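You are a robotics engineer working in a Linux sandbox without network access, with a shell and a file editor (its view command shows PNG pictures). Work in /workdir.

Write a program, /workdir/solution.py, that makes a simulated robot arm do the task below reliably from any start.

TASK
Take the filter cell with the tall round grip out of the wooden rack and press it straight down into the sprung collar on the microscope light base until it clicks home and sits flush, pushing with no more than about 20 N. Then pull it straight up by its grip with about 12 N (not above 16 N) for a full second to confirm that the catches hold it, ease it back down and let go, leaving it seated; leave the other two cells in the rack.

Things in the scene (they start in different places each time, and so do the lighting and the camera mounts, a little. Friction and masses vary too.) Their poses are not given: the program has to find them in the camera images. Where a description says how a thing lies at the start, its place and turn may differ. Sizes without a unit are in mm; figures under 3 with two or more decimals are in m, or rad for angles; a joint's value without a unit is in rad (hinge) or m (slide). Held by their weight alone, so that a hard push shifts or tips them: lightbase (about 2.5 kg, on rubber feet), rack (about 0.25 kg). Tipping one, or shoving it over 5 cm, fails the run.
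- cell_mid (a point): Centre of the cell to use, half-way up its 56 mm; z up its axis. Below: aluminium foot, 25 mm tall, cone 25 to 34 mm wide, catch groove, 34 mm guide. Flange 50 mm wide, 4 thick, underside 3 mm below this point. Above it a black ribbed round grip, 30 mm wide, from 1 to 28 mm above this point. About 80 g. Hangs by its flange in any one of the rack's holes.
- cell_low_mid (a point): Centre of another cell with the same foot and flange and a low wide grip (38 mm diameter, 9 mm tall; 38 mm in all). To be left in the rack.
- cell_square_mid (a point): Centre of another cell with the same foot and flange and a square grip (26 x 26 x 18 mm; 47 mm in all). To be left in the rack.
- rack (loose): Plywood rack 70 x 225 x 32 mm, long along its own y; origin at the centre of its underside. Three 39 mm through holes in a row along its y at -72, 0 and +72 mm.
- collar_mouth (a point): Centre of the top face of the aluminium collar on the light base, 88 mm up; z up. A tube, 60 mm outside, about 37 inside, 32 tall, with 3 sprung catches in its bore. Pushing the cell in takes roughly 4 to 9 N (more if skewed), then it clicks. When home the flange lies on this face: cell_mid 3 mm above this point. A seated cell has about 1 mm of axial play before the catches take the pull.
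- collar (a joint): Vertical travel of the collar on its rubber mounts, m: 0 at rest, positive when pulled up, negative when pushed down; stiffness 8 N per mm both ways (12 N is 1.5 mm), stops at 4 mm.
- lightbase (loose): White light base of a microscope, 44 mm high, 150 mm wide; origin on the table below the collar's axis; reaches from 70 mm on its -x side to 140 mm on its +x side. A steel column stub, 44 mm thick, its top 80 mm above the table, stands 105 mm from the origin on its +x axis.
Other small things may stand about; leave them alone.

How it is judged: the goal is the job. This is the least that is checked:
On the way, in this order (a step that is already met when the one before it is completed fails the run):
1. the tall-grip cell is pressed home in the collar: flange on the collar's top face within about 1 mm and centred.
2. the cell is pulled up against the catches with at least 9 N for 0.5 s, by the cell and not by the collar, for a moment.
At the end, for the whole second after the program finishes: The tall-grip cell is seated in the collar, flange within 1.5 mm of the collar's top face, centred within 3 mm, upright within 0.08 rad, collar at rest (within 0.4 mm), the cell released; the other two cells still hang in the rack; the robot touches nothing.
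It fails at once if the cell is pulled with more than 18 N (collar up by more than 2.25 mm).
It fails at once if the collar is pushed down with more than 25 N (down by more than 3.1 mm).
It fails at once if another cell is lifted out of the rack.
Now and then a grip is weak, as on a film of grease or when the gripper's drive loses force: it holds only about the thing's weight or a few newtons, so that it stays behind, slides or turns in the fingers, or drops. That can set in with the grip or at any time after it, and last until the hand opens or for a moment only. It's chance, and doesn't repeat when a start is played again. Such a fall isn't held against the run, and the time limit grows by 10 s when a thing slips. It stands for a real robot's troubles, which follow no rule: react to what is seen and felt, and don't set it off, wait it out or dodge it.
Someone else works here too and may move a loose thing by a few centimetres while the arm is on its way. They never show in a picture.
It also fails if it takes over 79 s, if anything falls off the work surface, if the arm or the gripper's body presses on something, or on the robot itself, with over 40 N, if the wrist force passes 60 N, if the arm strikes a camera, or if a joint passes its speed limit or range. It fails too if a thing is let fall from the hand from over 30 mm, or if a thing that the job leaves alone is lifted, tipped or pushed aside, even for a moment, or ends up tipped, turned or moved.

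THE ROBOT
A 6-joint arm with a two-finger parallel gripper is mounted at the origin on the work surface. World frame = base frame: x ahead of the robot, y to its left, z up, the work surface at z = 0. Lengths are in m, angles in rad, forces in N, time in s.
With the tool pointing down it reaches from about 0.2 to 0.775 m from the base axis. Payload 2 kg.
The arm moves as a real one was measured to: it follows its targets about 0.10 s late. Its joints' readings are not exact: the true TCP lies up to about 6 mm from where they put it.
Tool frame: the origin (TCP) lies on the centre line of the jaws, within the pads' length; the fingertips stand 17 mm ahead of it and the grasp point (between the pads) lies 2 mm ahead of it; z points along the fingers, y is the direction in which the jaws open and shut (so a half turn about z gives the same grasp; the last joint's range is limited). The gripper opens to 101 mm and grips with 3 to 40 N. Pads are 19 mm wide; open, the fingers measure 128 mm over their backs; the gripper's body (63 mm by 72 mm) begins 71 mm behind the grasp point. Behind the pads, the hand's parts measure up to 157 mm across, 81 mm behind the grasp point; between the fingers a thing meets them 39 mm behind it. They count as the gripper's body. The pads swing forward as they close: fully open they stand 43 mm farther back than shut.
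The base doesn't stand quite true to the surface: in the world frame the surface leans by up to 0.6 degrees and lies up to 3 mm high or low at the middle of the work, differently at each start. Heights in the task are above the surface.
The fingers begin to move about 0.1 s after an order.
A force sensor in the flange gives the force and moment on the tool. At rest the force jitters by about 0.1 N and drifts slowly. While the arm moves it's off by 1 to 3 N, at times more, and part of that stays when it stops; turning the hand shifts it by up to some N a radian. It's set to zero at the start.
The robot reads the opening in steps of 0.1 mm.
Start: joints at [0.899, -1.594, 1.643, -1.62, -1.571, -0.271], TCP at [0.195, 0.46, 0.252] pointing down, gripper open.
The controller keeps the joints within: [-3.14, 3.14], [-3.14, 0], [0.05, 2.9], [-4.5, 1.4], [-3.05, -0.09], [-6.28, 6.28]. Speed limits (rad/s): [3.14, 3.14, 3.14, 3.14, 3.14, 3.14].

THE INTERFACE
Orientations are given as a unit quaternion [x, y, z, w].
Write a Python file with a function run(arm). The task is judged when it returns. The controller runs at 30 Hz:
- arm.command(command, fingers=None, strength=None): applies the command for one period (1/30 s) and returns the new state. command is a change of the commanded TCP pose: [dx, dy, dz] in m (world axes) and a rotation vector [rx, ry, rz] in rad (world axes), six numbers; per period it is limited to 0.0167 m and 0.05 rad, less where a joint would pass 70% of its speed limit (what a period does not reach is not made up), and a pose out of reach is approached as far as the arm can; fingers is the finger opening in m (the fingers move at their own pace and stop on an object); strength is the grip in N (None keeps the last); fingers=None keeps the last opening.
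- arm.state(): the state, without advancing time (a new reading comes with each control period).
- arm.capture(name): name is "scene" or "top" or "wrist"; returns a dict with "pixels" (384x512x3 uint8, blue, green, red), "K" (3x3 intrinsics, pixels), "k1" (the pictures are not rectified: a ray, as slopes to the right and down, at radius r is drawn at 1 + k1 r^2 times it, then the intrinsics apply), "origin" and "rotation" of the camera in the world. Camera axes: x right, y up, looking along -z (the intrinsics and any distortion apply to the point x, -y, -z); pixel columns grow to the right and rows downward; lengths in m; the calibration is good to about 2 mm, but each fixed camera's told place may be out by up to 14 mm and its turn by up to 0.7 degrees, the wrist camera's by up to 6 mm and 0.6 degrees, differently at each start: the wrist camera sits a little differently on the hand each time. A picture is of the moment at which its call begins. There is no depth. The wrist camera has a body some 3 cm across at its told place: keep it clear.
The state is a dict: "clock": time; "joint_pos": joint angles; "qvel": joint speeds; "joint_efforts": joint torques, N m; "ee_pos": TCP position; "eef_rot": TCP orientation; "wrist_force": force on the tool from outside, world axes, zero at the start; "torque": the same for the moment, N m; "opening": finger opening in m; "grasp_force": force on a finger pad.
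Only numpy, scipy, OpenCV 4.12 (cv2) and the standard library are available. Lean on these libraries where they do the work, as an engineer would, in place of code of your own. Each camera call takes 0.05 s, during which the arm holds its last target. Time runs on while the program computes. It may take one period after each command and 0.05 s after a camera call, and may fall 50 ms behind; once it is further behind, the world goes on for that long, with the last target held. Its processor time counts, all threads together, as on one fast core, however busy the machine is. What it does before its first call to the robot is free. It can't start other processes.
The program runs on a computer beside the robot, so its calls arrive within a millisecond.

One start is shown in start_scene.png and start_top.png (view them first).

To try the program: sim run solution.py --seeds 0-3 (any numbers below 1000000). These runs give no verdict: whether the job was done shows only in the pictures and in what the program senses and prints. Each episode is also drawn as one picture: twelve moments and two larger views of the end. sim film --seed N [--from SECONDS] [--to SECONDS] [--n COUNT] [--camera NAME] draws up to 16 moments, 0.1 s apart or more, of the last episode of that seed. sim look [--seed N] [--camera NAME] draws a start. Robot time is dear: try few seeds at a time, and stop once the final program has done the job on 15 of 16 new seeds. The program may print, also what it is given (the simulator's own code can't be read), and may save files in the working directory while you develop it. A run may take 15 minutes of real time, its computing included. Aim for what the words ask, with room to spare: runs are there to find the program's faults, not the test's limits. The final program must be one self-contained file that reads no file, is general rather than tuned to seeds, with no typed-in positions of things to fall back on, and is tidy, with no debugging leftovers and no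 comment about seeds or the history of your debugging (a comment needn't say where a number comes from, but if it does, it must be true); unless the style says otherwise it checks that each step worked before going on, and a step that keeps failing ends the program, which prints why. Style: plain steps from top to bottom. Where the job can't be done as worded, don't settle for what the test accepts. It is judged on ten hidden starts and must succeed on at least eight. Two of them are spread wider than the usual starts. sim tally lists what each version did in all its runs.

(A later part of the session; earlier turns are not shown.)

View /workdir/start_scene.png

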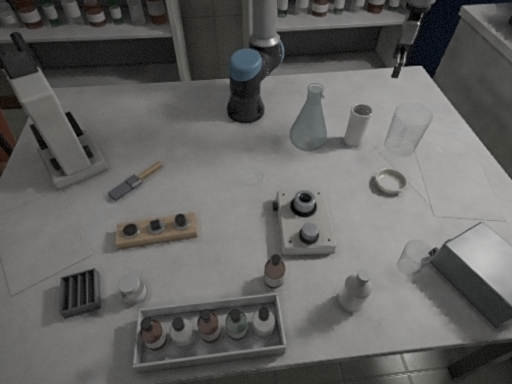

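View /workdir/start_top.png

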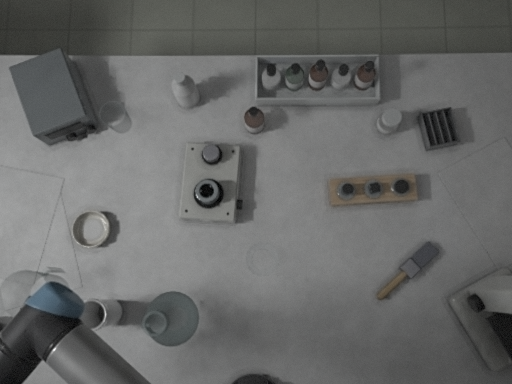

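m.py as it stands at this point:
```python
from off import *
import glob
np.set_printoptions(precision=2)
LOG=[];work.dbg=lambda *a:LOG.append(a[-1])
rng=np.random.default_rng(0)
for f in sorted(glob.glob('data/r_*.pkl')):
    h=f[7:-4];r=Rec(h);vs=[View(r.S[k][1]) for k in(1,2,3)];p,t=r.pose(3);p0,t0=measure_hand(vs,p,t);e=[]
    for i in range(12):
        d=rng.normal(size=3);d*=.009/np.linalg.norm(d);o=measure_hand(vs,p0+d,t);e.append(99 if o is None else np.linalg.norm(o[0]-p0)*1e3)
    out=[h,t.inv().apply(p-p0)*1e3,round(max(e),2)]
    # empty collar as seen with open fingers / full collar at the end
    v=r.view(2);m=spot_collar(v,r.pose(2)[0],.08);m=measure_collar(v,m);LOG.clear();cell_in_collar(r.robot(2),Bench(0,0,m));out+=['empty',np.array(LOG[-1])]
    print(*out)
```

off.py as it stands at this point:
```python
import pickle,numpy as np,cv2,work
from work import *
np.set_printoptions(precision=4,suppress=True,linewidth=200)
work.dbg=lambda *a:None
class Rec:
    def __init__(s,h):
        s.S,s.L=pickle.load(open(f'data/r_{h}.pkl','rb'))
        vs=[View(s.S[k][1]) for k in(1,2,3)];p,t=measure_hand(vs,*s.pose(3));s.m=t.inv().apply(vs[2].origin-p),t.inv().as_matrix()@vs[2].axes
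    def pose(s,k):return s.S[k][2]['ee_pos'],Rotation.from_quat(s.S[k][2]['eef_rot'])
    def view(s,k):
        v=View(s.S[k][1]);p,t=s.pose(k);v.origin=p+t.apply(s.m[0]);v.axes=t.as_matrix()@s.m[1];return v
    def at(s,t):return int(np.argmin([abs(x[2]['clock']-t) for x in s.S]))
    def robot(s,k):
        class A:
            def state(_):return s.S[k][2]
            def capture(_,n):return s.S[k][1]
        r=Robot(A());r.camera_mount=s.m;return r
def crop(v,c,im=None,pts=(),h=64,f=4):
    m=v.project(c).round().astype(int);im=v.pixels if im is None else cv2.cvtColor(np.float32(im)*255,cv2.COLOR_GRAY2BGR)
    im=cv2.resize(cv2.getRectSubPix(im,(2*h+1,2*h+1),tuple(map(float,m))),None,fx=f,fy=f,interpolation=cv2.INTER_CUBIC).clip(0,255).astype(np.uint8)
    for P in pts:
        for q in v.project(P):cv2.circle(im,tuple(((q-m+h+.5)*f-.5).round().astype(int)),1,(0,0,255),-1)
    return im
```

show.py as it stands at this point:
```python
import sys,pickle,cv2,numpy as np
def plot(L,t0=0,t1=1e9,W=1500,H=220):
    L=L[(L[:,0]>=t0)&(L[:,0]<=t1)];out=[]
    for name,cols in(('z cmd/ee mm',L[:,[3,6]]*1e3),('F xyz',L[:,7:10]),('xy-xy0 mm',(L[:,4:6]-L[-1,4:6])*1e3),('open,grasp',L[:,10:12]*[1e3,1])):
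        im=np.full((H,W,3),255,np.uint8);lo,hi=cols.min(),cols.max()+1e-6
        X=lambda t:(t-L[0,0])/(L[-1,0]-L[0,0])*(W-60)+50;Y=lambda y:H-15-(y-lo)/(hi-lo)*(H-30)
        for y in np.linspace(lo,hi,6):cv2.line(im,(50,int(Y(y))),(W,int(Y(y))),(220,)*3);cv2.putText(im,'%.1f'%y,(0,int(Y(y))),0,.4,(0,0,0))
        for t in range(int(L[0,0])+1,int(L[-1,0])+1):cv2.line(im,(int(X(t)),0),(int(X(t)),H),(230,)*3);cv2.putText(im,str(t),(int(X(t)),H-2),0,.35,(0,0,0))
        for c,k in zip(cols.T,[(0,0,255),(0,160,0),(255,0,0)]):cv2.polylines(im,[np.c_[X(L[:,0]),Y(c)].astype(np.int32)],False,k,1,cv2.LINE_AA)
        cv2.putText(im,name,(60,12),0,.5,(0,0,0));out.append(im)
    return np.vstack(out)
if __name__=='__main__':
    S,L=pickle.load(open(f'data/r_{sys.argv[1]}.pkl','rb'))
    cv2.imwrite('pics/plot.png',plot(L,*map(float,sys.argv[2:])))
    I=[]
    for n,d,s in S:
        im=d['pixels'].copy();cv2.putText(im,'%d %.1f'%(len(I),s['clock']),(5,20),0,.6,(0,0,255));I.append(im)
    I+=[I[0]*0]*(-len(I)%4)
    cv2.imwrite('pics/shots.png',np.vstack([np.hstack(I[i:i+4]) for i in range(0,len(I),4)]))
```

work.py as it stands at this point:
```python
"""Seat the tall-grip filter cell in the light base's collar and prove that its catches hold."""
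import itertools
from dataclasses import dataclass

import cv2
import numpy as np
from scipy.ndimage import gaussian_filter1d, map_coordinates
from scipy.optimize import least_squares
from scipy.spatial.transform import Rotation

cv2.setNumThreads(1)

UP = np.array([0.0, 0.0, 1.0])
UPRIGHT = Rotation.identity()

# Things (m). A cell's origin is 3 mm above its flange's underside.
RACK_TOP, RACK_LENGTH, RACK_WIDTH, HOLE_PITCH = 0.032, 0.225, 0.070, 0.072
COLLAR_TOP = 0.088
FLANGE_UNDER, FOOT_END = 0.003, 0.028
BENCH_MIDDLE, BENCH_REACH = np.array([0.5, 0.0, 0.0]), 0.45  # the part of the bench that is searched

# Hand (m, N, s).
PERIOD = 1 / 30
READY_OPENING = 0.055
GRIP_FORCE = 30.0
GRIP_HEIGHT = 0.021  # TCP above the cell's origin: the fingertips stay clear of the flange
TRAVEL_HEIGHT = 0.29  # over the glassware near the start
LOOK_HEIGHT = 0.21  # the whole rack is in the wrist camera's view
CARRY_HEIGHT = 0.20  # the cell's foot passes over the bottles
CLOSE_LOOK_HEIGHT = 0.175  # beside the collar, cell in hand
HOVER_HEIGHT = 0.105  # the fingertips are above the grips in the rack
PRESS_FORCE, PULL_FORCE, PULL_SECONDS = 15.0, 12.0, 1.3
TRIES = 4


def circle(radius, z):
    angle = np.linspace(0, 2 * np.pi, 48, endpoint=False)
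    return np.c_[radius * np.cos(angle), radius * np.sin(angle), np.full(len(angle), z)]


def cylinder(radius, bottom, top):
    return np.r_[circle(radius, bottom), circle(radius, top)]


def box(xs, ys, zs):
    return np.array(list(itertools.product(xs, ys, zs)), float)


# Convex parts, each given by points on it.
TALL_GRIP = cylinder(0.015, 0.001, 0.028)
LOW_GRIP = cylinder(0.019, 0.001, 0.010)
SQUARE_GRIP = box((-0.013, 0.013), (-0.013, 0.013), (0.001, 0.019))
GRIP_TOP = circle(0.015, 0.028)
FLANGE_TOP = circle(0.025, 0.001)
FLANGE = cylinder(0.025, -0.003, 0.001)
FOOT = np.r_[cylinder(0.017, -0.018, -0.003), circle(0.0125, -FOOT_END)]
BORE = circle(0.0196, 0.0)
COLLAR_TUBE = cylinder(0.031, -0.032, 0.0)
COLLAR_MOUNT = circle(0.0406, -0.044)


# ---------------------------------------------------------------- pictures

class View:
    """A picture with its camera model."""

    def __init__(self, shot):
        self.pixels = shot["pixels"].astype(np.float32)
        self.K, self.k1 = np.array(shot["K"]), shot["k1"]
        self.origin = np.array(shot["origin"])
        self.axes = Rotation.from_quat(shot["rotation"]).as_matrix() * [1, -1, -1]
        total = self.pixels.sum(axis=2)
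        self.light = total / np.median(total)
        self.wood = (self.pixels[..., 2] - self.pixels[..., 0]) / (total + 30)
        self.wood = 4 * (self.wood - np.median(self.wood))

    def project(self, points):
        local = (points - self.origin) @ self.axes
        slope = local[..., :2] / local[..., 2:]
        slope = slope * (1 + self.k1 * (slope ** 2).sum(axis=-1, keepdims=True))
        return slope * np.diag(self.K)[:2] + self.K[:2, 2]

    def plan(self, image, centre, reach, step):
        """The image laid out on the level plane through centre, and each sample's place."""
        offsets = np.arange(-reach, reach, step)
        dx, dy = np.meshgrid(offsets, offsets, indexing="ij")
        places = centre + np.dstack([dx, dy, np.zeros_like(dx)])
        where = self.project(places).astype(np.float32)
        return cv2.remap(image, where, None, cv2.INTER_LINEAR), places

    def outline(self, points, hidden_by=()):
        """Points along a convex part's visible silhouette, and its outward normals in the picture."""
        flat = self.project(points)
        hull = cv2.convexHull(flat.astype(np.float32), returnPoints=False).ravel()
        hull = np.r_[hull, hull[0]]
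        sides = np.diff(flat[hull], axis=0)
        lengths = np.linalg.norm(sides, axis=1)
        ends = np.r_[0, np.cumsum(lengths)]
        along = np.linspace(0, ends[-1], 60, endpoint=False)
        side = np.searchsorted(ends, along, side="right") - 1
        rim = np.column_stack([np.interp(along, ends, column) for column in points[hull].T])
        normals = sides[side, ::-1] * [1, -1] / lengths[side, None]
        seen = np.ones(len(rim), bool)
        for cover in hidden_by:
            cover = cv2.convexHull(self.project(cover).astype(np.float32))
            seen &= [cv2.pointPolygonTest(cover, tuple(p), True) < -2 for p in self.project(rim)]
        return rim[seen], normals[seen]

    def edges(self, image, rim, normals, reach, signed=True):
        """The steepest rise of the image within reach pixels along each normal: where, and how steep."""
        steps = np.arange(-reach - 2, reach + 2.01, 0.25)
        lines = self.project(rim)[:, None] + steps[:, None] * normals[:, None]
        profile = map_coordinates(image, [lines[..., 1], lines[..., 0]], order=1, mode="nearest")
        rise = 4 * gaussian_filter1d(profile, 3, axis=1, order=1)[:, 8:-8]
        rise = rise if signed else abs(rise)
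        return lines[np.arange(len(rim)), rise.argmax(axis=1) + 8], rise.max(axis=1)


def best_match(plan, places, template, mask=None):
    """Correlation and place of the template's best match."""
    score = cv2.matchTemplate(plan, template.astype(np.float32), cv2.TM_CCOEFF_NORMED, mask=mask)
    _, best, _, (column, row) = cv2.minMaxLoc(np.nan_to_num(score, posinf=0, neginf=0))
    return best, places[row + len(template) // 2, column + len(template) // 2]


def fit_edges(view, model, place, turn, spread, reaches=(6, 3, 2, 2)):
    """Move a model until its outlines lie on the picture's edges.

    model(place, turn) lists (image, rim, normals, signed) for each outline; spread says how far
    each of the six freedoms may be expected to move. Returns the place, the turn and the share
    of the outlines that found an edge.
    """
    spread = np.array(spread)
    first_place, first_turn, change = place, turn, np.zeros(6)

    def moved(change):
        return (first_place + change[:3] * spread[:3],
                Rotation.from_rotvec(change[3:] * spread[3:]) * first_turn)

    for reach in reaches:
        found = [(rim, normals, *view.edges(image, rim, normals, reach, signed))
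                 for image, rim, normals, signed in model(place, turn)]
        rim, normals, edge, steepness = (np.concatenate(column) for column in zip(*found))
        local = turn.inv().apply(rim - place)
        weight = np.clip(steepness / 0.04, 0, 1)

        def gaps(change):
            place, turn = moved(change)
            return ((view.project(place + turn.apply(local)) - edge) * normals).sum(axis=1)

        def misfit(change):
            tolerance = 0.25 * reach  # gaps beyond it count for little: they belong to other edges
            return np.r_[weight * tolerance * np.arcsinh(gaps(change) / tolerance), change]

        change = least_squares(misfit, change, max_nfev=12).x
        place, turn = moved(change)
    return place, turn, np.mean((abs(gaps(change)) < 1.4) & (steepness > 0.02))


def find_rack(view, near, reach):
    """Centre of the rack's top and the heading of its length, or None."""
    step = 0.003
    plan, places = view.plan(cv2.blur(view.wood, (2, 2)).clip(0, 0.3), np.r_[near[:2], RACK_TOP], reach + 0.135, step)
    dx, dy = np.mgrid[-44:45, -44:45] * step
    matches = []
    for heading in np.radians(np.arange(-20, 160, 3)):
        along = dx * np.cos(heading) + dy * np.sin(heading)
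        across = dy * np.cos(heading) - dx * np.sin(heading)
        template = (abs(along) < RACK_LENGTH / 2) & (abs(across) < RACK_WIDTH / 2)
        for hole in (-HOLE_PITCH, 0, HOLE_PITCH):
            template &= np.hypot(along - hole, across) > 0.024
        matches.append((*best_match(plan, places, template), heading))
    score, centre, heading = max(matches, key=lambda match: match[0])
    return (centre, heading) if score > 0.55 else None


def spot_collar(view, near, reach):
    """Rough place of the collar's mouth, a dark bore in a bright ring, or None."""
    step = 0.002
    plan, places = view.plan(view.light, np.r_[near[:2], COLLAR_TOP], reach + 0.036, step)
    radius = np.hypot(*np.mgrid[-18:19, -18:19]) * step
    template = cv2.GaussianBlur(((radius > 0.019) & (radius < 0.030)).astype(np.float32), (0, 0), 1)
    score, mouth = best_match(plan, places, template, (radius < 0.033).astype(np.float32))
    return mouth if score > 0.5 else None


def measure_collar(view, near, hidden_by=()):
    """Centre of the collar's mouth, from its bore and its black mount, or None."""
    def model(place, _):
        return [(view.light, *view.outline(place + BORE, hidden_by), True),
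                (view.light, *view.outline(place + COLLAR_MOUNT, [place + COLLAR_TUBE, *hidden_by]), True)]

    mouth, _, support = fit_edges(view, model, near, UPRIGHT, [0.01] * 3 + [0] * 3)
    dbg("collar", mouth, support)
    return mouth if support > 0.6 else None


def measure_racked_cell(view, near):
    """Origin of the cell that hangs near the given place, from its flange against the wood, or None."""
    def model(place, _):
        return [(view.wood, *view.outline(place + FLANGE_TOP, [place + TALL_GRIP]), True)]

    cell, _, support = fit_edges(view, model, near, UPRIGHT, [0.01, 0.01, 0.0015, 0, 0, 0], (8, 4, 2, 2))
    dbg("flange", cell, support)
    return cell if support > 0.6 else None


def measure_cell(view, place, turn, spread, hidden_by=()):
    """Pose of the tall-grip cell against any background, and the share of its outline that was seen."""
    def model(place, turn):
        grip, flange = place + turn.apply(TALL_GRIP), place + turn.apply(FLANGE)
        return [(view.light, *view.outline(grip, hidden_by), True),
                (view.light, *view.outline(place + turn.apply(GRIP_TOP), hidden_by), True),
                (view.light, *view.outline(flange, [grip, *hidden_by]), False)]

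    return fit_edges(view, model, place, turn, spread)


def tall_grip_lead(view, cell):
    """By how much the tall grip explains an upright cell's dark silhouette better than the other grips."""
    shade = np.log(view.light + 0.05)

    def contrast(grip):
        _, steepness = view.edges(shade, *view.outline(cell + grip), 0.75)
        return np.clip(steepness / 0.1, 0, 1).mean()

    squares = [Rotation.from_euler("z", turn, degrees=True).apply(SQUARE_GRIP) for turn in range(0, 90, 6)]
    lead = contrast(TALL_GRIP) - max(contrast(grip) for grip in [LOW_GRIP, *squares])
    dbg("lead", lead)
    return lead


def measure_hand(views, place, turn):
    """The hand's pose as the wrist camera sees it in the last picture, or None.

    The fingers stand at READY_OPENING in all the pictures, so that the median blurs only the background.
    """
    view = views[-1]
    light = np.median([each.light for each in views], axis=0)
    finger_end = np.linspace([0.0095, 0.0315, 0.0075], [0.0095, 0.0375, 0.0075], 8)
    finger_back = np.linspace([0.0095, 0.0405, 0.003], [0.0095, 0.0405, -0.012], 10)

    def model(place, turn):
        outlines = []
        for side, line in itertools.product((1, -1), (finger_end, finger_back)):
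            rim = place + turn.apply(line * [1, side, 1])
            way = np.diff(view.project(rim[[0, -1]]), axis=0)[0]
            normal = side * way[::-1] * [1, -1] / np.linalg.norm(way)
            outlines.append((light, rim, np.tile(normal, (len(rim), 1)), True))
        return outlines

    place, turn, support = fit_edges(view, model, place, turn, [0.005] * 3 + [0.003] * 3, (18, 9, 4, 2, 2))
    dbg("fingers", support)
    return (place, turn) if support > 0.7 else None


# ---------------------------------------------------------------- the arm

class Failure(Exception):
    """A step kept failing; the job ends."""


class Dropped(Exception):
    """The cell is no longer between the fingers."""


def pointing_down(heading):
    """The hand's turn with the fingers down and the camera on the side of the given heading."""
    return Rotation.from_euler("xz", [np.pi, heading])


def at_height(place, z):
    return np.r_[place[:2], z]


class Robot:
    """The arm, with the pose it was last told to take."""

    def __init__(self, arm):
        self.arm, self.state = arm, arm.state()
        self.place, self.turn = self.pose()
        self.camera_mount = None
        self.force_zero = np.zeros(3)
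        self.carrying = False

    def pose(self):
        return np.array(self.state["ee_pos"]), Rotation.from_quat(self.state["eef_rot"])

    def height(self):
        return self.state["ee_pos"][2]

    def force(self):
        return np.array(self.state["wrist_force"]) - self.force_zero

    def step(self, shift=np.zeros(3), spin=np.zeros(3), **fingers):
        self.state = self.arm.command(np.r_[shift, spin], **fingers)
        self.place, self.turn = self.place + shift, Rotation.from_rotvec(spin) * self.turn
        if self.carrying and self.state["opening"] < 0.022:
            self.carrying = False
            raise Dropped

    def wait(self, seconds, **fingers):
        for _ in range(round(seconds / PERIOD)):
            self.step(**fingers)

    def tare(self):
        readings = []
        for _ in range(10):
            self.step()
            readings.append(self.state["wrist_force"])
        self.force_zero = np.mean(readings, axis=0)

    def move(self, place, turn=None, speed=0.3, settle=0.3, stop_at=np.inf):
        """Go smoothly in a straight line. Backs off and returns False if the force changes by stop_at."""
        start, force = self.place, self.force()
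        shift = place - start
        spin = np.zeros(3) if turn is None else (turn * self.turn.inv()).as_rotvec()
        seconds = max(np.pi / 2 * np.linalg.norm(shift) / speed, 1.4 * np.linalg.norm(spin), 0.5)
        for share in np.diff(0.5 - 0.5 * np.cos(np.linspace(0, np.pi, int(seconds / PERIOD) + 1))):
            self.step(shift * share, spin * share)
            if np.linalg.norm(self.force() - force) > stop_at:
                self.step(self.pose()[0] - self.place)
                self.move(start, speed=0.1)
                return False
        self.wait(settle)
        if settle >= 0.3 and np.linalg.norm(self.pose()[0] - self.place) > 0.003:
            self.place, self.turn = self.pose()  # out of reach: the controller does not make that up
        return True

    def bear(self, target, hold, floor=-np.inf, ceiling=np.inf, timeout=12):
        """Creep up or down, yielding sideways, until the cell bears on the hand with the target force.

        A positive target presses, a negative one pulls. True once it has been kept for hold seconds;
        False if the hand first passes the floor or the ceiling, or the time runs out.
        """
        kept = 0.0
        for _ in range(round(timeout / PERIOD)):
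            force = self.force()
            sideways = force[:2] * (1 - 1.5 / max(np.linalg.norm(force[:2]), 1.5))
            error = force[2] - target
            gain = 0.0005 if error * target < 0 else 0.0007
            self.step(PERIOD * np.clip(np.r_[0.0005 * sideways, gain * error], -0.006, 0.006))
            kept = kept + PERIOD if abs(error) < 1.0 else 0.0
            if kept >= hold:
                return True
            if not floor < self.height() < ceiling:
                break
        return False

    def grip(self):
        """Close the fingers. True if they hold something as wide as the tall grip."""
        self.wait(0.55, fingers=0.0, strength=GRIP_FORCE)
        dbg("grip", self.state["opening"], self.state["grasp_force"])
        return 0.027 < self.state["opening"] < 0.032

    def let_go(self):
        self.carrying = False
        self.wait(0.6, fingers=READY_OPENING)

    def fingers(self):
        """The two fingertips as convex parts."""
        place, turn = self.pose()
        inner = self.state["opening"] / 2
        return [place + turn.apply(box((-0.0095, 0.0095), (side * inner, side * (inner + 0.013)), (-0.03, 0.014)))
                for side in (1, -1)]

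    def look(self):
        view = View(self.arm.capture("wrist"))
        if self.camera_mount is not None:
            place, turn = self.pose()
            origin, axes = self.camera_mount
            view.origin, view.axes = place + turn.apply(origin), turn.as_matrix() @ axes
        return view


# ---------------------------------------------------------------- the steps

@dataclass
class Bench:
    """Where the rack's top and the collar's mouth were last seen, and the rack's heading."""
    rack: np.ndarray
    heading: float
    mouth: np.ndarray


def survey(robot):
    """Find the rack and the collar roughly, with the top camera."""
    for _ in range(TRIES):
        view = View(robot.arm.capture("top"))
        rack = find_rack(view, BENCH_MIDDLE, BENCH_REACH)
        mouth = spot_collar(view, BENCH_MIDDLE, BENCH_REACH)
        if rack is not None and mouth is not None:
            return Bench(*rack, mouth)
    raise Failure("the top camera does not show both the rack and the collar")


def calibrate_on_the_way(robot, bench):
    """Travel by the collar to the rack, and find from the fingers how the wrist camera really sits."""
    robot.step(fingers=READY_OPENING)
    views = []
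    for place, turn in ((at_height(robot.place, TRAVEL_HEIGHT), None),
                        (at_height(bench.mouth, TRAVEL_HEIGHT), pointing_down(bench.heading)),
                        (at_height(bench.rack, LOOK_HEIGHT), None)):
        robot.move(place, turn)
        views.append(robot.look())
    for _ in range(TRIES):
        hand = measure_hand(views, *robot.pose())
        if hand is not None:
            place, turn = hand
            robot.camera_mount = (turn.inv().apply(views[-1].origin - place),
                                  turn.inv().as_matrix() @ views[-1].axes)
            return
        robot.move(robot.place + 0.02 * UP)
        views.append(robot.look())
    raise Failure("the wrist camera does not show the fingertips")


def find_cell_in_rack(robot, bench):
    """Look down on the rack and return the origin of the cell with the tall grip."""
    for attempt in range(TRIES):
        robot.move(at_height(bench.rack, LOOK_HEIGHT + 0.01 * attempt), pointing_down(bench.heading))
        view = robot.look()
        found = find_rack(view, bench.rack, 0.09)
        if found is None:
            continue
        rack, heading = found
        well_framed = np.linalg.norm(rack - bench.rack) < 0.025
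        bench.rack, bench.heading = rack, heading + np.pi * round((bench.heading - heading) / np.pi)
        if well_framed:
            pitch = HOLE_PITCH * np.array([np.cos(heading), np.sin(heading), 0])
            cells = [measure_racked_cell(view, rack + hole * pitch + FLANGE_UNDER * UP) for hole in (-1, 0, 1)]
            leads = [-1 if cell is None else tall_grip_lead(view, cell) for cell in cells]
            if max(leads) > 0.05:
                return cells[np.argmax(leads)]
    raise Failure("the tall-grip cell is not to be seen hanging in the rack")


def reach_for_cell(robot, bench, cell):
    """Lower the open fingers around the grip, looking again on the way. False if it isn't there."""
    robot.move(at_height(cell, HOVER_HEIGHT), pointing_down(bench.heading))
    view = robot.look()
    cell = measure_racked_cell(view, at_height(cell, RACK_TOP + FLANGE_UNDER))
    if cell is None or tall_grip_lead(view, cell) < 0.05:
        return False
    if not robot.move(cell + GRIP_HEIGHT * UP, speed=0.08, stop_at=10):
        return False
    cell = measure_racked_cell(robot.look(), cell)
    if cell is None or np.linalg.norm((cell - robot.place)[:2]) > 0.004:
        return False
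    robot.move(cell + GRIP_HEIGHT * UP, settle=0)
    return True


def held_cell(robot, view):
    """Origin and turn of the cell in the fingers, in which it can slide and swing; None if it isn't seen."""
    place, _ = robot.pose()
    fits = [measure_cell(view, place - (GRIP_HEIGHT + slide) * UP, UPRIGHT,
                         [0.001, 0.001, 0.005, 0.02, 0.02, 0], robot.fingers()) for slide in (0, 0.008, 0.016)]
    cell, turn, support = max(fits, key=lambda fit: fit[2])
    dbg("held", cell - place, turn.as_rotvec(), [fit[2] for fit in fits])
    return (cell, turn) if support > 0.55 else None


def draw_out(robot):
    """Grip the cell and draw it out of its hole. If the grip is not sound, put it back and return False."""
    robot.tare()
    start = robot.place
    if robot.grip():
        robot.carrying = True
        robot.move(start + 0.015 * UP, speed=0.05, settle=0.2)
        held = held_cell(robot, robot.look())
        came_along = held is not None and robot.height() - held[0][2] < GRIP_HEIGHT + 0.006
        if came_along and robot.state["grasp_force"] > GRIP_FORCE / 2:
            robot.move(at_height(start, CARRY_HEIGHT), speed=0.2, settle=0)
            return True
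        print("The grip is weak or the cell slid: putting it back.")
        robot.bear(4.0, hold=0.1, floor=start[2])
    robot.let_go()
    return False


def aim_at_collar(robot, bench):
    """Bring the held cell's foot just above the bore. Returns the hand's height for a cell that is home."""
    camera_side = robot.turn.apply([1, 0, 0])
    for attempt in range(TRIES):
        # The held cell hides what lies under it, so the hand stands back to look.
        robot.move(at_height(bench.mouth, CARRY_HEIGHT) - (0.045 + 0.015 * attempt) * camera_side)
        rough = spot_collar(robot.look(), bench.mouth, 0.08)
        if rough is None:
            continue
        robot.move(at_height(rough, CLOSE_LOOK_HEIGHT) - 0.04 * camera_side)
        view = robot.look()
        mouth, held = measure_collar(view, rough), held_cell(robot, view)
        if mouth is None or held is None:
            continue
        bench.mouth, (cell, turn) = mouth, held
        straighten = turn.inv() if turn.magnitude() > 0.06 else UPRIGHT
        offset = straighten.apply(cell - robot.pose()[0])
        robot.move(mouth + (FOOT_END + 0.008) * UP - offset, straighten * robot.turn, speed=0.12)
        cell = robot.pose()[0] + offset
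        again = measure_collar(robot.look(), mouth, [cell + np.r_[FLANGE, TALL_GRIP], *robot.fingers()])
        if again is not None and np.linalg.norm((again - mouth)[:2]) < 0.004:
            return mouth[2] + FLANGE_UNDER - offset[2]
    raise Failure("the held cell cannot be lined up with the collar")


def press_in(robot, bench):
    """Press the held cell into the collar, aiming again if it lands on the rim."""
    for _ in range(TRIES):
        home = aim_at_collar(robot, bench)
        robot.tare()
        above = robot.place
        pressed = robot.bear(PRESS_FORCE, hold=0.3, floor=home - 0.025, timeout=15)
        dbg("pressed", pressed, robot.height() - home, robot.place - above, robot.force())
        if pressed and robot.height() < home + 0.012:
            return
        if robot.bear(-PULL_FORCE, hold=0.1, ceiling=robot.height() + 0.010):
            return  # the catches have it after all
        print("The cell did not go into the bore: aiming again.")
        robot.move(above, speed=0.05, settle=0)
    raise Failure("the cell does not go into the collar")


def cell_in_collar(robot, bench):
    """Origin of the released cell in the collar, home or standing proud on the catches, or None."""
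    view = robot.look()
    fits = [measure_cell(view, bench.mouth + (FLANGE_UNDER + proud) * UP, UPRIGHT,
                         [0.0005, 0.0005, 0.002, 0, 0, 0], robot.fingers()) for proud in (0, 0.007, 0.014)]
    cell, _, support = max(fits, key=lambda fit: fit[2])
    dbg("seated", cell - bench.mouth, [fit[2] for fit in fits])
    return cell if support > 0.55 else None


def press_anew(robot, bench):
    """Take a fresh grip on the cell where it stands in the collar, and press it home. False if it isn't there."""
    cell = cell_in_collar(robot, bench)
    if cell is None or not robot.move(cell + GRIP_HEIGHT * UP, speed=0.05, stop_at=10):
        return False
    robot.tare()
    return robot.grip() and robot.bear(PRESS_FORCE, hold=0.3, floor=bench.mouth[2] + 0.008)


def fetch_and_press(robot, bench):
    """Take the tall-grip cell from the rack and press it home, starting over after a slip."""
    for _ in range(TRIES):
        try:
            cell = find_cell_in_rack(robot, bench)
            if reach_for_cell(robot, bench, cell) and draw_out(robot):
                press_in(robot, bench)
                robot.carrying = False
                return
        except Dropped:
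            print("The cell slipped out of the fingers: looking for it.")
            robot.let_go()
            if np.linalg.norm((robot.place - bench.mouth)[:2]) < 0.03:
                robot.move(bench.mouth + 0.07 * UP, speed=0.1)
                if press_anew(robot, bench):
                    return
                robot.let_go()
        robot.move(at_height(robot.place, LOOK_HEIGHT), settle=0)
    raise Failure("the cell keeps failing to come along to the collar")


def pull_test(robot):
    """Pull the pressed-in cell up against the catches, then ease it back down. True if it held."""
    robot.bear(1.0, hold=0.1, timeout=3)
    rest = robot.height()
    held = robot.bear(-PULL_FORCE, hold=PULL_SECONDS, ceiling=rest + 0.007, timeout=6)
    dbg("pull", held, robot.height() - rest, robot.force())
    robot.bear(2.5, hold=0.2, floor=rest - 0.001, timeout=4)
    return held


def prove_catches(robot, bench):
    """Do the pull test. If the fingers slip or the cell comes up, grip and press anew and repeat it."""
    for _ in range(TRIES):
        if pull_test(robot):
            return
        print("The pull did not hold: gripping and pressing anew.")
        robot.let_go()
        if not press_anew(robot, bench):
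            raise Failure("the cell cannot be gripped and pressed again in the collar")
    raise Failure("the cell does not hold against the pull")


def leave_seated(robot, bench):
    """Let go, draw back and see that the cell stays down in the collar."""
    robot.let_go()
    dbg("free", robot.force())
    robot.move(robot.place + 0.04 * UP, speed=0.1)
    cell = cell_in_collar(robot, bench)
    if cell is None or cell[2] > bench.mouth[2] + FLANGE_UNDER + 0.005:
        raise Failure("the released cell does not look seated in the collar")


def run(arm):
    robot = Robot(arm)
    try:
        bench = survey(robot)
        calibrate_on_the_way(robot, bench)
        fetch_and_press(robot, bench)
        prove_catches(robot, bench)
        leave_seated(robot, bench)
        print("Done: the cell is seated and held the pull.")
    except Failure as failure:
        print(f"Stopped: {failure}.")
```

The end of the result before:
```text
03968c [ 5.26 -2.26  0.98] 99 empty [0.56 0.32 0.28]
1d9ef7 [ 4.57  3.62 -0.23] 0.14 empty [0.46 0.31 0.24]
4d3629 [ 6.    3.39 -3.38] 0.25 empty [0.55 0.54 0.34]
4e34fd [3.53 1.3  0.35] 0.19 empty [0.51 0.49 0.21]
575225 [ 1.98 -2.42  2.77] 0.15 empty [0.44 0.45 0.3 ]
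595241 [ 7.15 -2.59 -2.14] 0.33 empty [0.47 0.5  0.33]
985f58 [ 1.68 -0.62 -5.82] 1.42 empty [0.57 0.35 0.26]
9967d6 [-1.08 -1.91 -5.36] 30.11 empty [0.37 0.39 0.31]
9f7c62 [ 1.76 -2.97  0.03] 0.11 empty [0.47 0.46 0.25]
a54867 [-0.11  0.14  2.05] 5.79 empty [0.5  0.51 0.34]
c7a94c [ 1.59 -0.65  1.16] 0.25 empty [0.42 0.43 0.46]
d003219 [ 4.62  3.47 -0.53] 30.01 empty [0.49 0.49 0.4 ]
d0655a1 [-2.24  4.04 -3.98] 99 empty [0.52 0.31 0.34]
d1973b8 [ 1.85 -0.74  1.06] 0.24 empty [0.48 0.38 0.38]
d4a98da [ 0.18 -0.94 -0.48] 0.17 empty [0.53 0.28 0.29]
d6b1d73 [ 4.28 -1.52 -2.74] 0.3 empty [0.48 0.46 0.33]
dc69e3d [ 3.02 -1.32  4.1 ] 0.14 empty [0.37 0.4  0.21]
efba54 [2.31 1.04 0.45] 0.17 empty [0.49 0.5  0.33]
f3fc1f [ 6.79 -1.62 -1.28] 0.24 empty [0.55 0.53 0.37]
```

```bash
cd /workdir; python3 - <<'E'
s=open('work.py').read()
s=s.replace('''    place, turn, support = fit_edges(view, model, place, turn, [0.005] * 3 + [0.003] * 3, (18, 9, 4, 2, 2))
''','''    starts = [place + turn.apply([x, y, 0]) for x, y in itertools.product((0, -0.006, 0.006), repeat=2)]
    place, turn, support = best_fit(fit_edges(view, model, start, turn, [0.005] * 3 + [0.003] * 3, (8, 4, 2, 2))
                                    for start in starts)
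''').replace("return (place, turn) if support > 0.7 else None","return (place, turn) if support > 0.8 else None")
s=s.replace('''def find_rack(''','''def best_fit(fits):
    """Of several results of fit_edges, the one with most of its outlines on edges."""
    return max(fits, key=lambda fit: fit[2])


def find_rack(''').replace("= max(fits, key=lambda fit: fit[2])","= best_fit(fits)")
open('work.py','w').write(s)
E
python3 m.py | cut -c1-40
cat > hook.py <<'E'

def _hook(s,k):
    st=s.a.state();F=st['wrist_force'][2];z=st['ee_pos'][2];hold=st['grasp_force']>.1
    if not hasattr(s,'n'):s.n=0;s.high=False
    if hold and z>.19:s.high=True
    go={'lift':hold and z>.06,'press':s.high and z<.14,'pull':s.high and z<.125 and F<-9.5,'collar':s.high and z<.15,'slide':s.high}[MODE]
    if s.n==0 and go:s.n=1;print('FORCED',MODE,st['clock'])
    if s.n:
        s.n+=1
        if MODE in('press','pull') and s.n==2:return dict(strength=3.)
        if MODE in('lift','collar') and s.n<12:return dict(fingers=.033 if s.n<11 else 0.)
    return k
E
i=30; for m in lift press pull collar; do (cat work.py; echo "MODE='$m'"; cat hook.py tail.py) > dev.py; sim run dev.py --seeds $i | grep -v -E "flange|lead|drawn"; i=$((i+1)); done
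```

```text
03968c [ 5.28 -2.26  0.96] 0.13 empty [0
1d9ef7 [ 4.62  3.61 -0.27] 0.22 empty [0
4d3629 [ 6.01  3.4  -3.43] 0.21 empty [0
4e34fd [3.53 1.29 0.38] 0.16 empty [0.51
575225 [ 1.97 -2.44  2.78] 0.12 empty [0
595241 [ 7.15 -2.6  -2.19] 0.3 empty [0.
985f58 [ 1.65 -0.63 -5.75] 0.38 empty [0
9967d6 [-1.02 -1.95 -5.46] 0.23 empty [0
9f7c62 [ 1.73 -2.98  0.07] 0.9 empty [0.
a54867 [-0.12  0.14  2.07] 0.23 empty [0
c7a94c [ 1.58 -0.65  1.17] 0.21 empty [0
d003219 [ 4.61  3.47 -0.56] 0.64 empty [
d0655a1 [-2.25  4.04 -3.99] 1.26 empty [
d1973b8 [ 1.87 -0.74  1.  ] 0.25 empty [
d4a98da [ 0.17 -0.94 -0.49] 0.22 empty [
d6b1d73 [ 4.28 -1.52 -2.74] 0.27 empty [
dc69e3d [ 3.02 -1.32  4.11] 1.93 empty [
efba54 [2.31 1.04 0.44] 0.23 empty [0.49
f3fc1f [ 6.76 -1.63 -1.23] 2.28 empty [0
seed 30: ran (39.66 s, 0.53 s of it while the program computed)
  peaks (forces smoothed over 0.04 s; joint_speed as a share of its limit): {'wrist_N': 13.83, 'joint_speed': 0.23}
  printed:
      6.2 fingers 1.0
      10.7 grip 0.0298 7.4703
    FORCED lift 11.0417
      11.5 held [ 0.0001  0.0005 -0.0337] [ 0.0049 -0.0071  0.    ] [0.2252 0.7518 0.7445]
    The grip is weak or the cell slid: putting it back.
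      17.5 grip 0.0289 27.9276
      18.2 held [ 0.0002 -0.0003 -0.0204] [ 0.0259 -0.0149  0.    ] [0.8469 0.8469 0.3361]
      22.6 collar [0.4336 0.1396 0.0852] 0.9794
      22.7 held [ 0.0002 -0.0013 -0.0221] [ 0.0268 -0.0205  0.    ] [0.8144 0.8571 0.3306]
      23.6 collar [0.4333 0.1399 0.0885] 0.9661
      31.5 pressed True -0.0045 [-0.0018 -0.0017 -0.0384] [-1.5475 -0.1134 14.7794]
      34.7 pull True 0.0035 [  1.4003   0.3146 -11.9797]
      37.3 free [0.0608 0.4139 0.7764]
      38.3 seated [-0.0011  0.0009  0.0043] [0.7697 0.7697 0.7758]
    Done: the cell is seated and held the pull.
    rec 03729c
1 run
seed 31: ran (55.02 s, 0.47 s of it while the program computed)
  peaks (forces smoothed over 0.04 s; joint_speed as a share of its limit): {'wrist_N': 13.88, 'joint_speed': 0.27}; upsets: ['lightbase was moved 18 mm at 24.1 s']
  printed:
      6.5 fingers 0.9722
      11.1 grip 0.0288 27.4352
      11.8 held [ 0.0011 -0.0017 -0.0274] [0.0175 0.006  0.    ] [0.7885 0.7981 0.2414]
    The grip is weak or the cell slid: putting it back.
      21.2 grip 0.0288 27.4895
      22.0 held [ 0.0009 -0.0014 -0.0227] [ 0.0143 -0.0061  0.    ] [0.8384 0.8384 0.3223]
      25.9 collar [0.6277 0.0929 0.087 ] 0.9184
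      25.9 held [ 0.0013 -0.0022 -0.0241] [ 0.0166 -0.0104  0.    ] [0.7576 0.7677 0.2727]
      26.9 collar [0.6275 0.0929 0.0915] 0.9483
    FORCED press 28.4833
      35.0 pressed True -0.0027 [-0.0011 -0.0005 -0.037 ] [-1.621   0.7776 14.1896]
      40.1 pull False 0.007 [ 0.9123  0.5006 -8.5854]
    The pull did not hold: gripping and pressing anew.
      42.9 seated [-0.0012 -0.0001  0.0064] [0.7073 0.7256 0.7683]
      44.5 grip 0.0288 28.9226
      49.9 pull True 0.0035 [  1.5662   0.3464 -11.8897]
      52.7 free [-0.48   -0.4699 -0.5334]
      53.6 seated [-0.001  -0.0004  0.0044] [0.7939 0.7818 0.7879]
    Done: the cell is seated and held the pull.
    rec 86c9b2
1 run
seed 32: ran (54.13 s, 0.45 s of it while the program computed)
  peaks (forces smoothed over 0.04 s; joint_speed as a share of its limit): {'wrist_N': 15.19, 'joint_speed': 0.4}
  printed:
      5.7 fingers 1.0
      10.3 grip 0.0288 27.1136
      11.1 held [ 0.0005 -0.002  -0.0272] [0.0197 0.0094 0.    ] [0.83   0.82   0.8218]
    The grip is weak or the cell slid: putting it back.
      21.8 grip 0.0288 27.1534
      22.5 held [ 0.0006 -0.0019 -0.0237] [0.0149 0.0046 0.    ] [0.8687 0.8586 0.3613]
      27.5 collar [0.3932 0.2866 0.087 ] 0.9794
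      27.6 held [ 0.0003 -0.0018 -0.0235] [0.0106 0.0092 0.    ] [0.8144 0.8061 0.375 ]
      28.5 collar [0.3925 0.2865 0.0899] 1.0
      36.0 pressed True -0.0011 [-0.0009 -0.0006 -0.035 ] [-1.6229 -0.8096 14.3961]
    FORCED pull 37.7
      39.2 pull False 0.0071 [ 0.9923  0.14   -7.3325]
    The pull did not hold: gripping and pressing anew.
      42.2 seated [-0.0005 -0.0008  0.0037] [0.7073 0.7012 0.7073]
      43.9 grip 0.0288 29.0798
      49.1 pull True 0.0036 [  1.5619   1.0127 -12.0023]
      51.8 free [0.6161 0.8863 0.199 ]
      52.7 seated [-0.0008  0.0004  0.005 ] [0.7273 0.7394 0.7576]
    Done: the cell is seated and held the pull.
    rec 36f380
1 run
seed 33: ran (33.49 s, 0.42 s of it while the program computed)
  peaks (forces smoothed over 0.04 s; joint_speed as a share of its limit): {'wrist_N': 15.56, 'joint_speed': 0.32}; upsets: ['lightbase was moved 18 mm at 13.9 s']
  printed:
      6.3 fingers 1.0
      10.9 grip 0.0289 26.8375
      11.7 held [ 0.0008 -0.001  -0.0225] [0.0115 0.0091 0.    ] [0.8485 0.8586 0.3636]
      15.6 collar [0.626  0.1304 0.0849] 1.0
      15.7 held [ 0.0008 -0.0009 -0.0223] [0.0091 0.0042 0.    ] [0.8061 0.8776 0.3388]
    FORCED collar 16.225
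      16.6 collar [0.6254 0.13   0.0923] 0.8333
      21.3 pressed True 0.0159 [-0.0011  0.0005 -0.0187] [-1.6811  0.1834 14.4184]
      28.4 pull True 0.0034 [  1.6419   0.4633 -12.0197]
      31.1 free [ 0.365   0.4424 -1.1692]
      32.1 seated [ 0.0001 -0.0014  0.0045] [0.8373 0.8373 0.8253]
    Done: the cell is seated and held the pull.
    rec 8790cd
1 run
```

```bash
cd /workdir; cat > m.py <<'E'
from off import *
I=[]
for h,ts in(('86c9b2',(9.6,11.7,19.8,21.9)),('36f380',(8.9,11.0,20.3,22.4))):
    r=Rec(h);row=[]
    for t in ts:
        k=r.at(t);v=r.view(k);p=r.pose(k)[0]-.021*UP;print(r.S[k][2]['clock'],p)
        row.append(crop(v,p,pts=[v.outline(p+FLANGE_TOP)[0],v.outline(p+GRIP_TOP)[0]]))
    I.append(np.hstack(row))
cv2.imwrite('pics/w.png',np.vstack(I))
E
python3 m.py; python3 show.py 86c9b2 9 24
```

View /workdir/pics/w.png

View /workdir/pics/plot.png

```text
9.675 [ 0.5985 -0.2842  0.0359]
11.7917 [ 0.5978 -0.2839  0.0519]
19.825 [ 0.5989 -0.2842  0.036 ]
21.9417 [ 0.5982 -0.2841  0.0515]
8.9167 [ 0.5077 -0.2599  0.0368]
11.0333 [ 0.5076 -0.2596  0.0527]
20.3333 [ 0.5077 -0.2599  0.0367]
22.45 [ 0.5076 -0.2597  0.0527]
```

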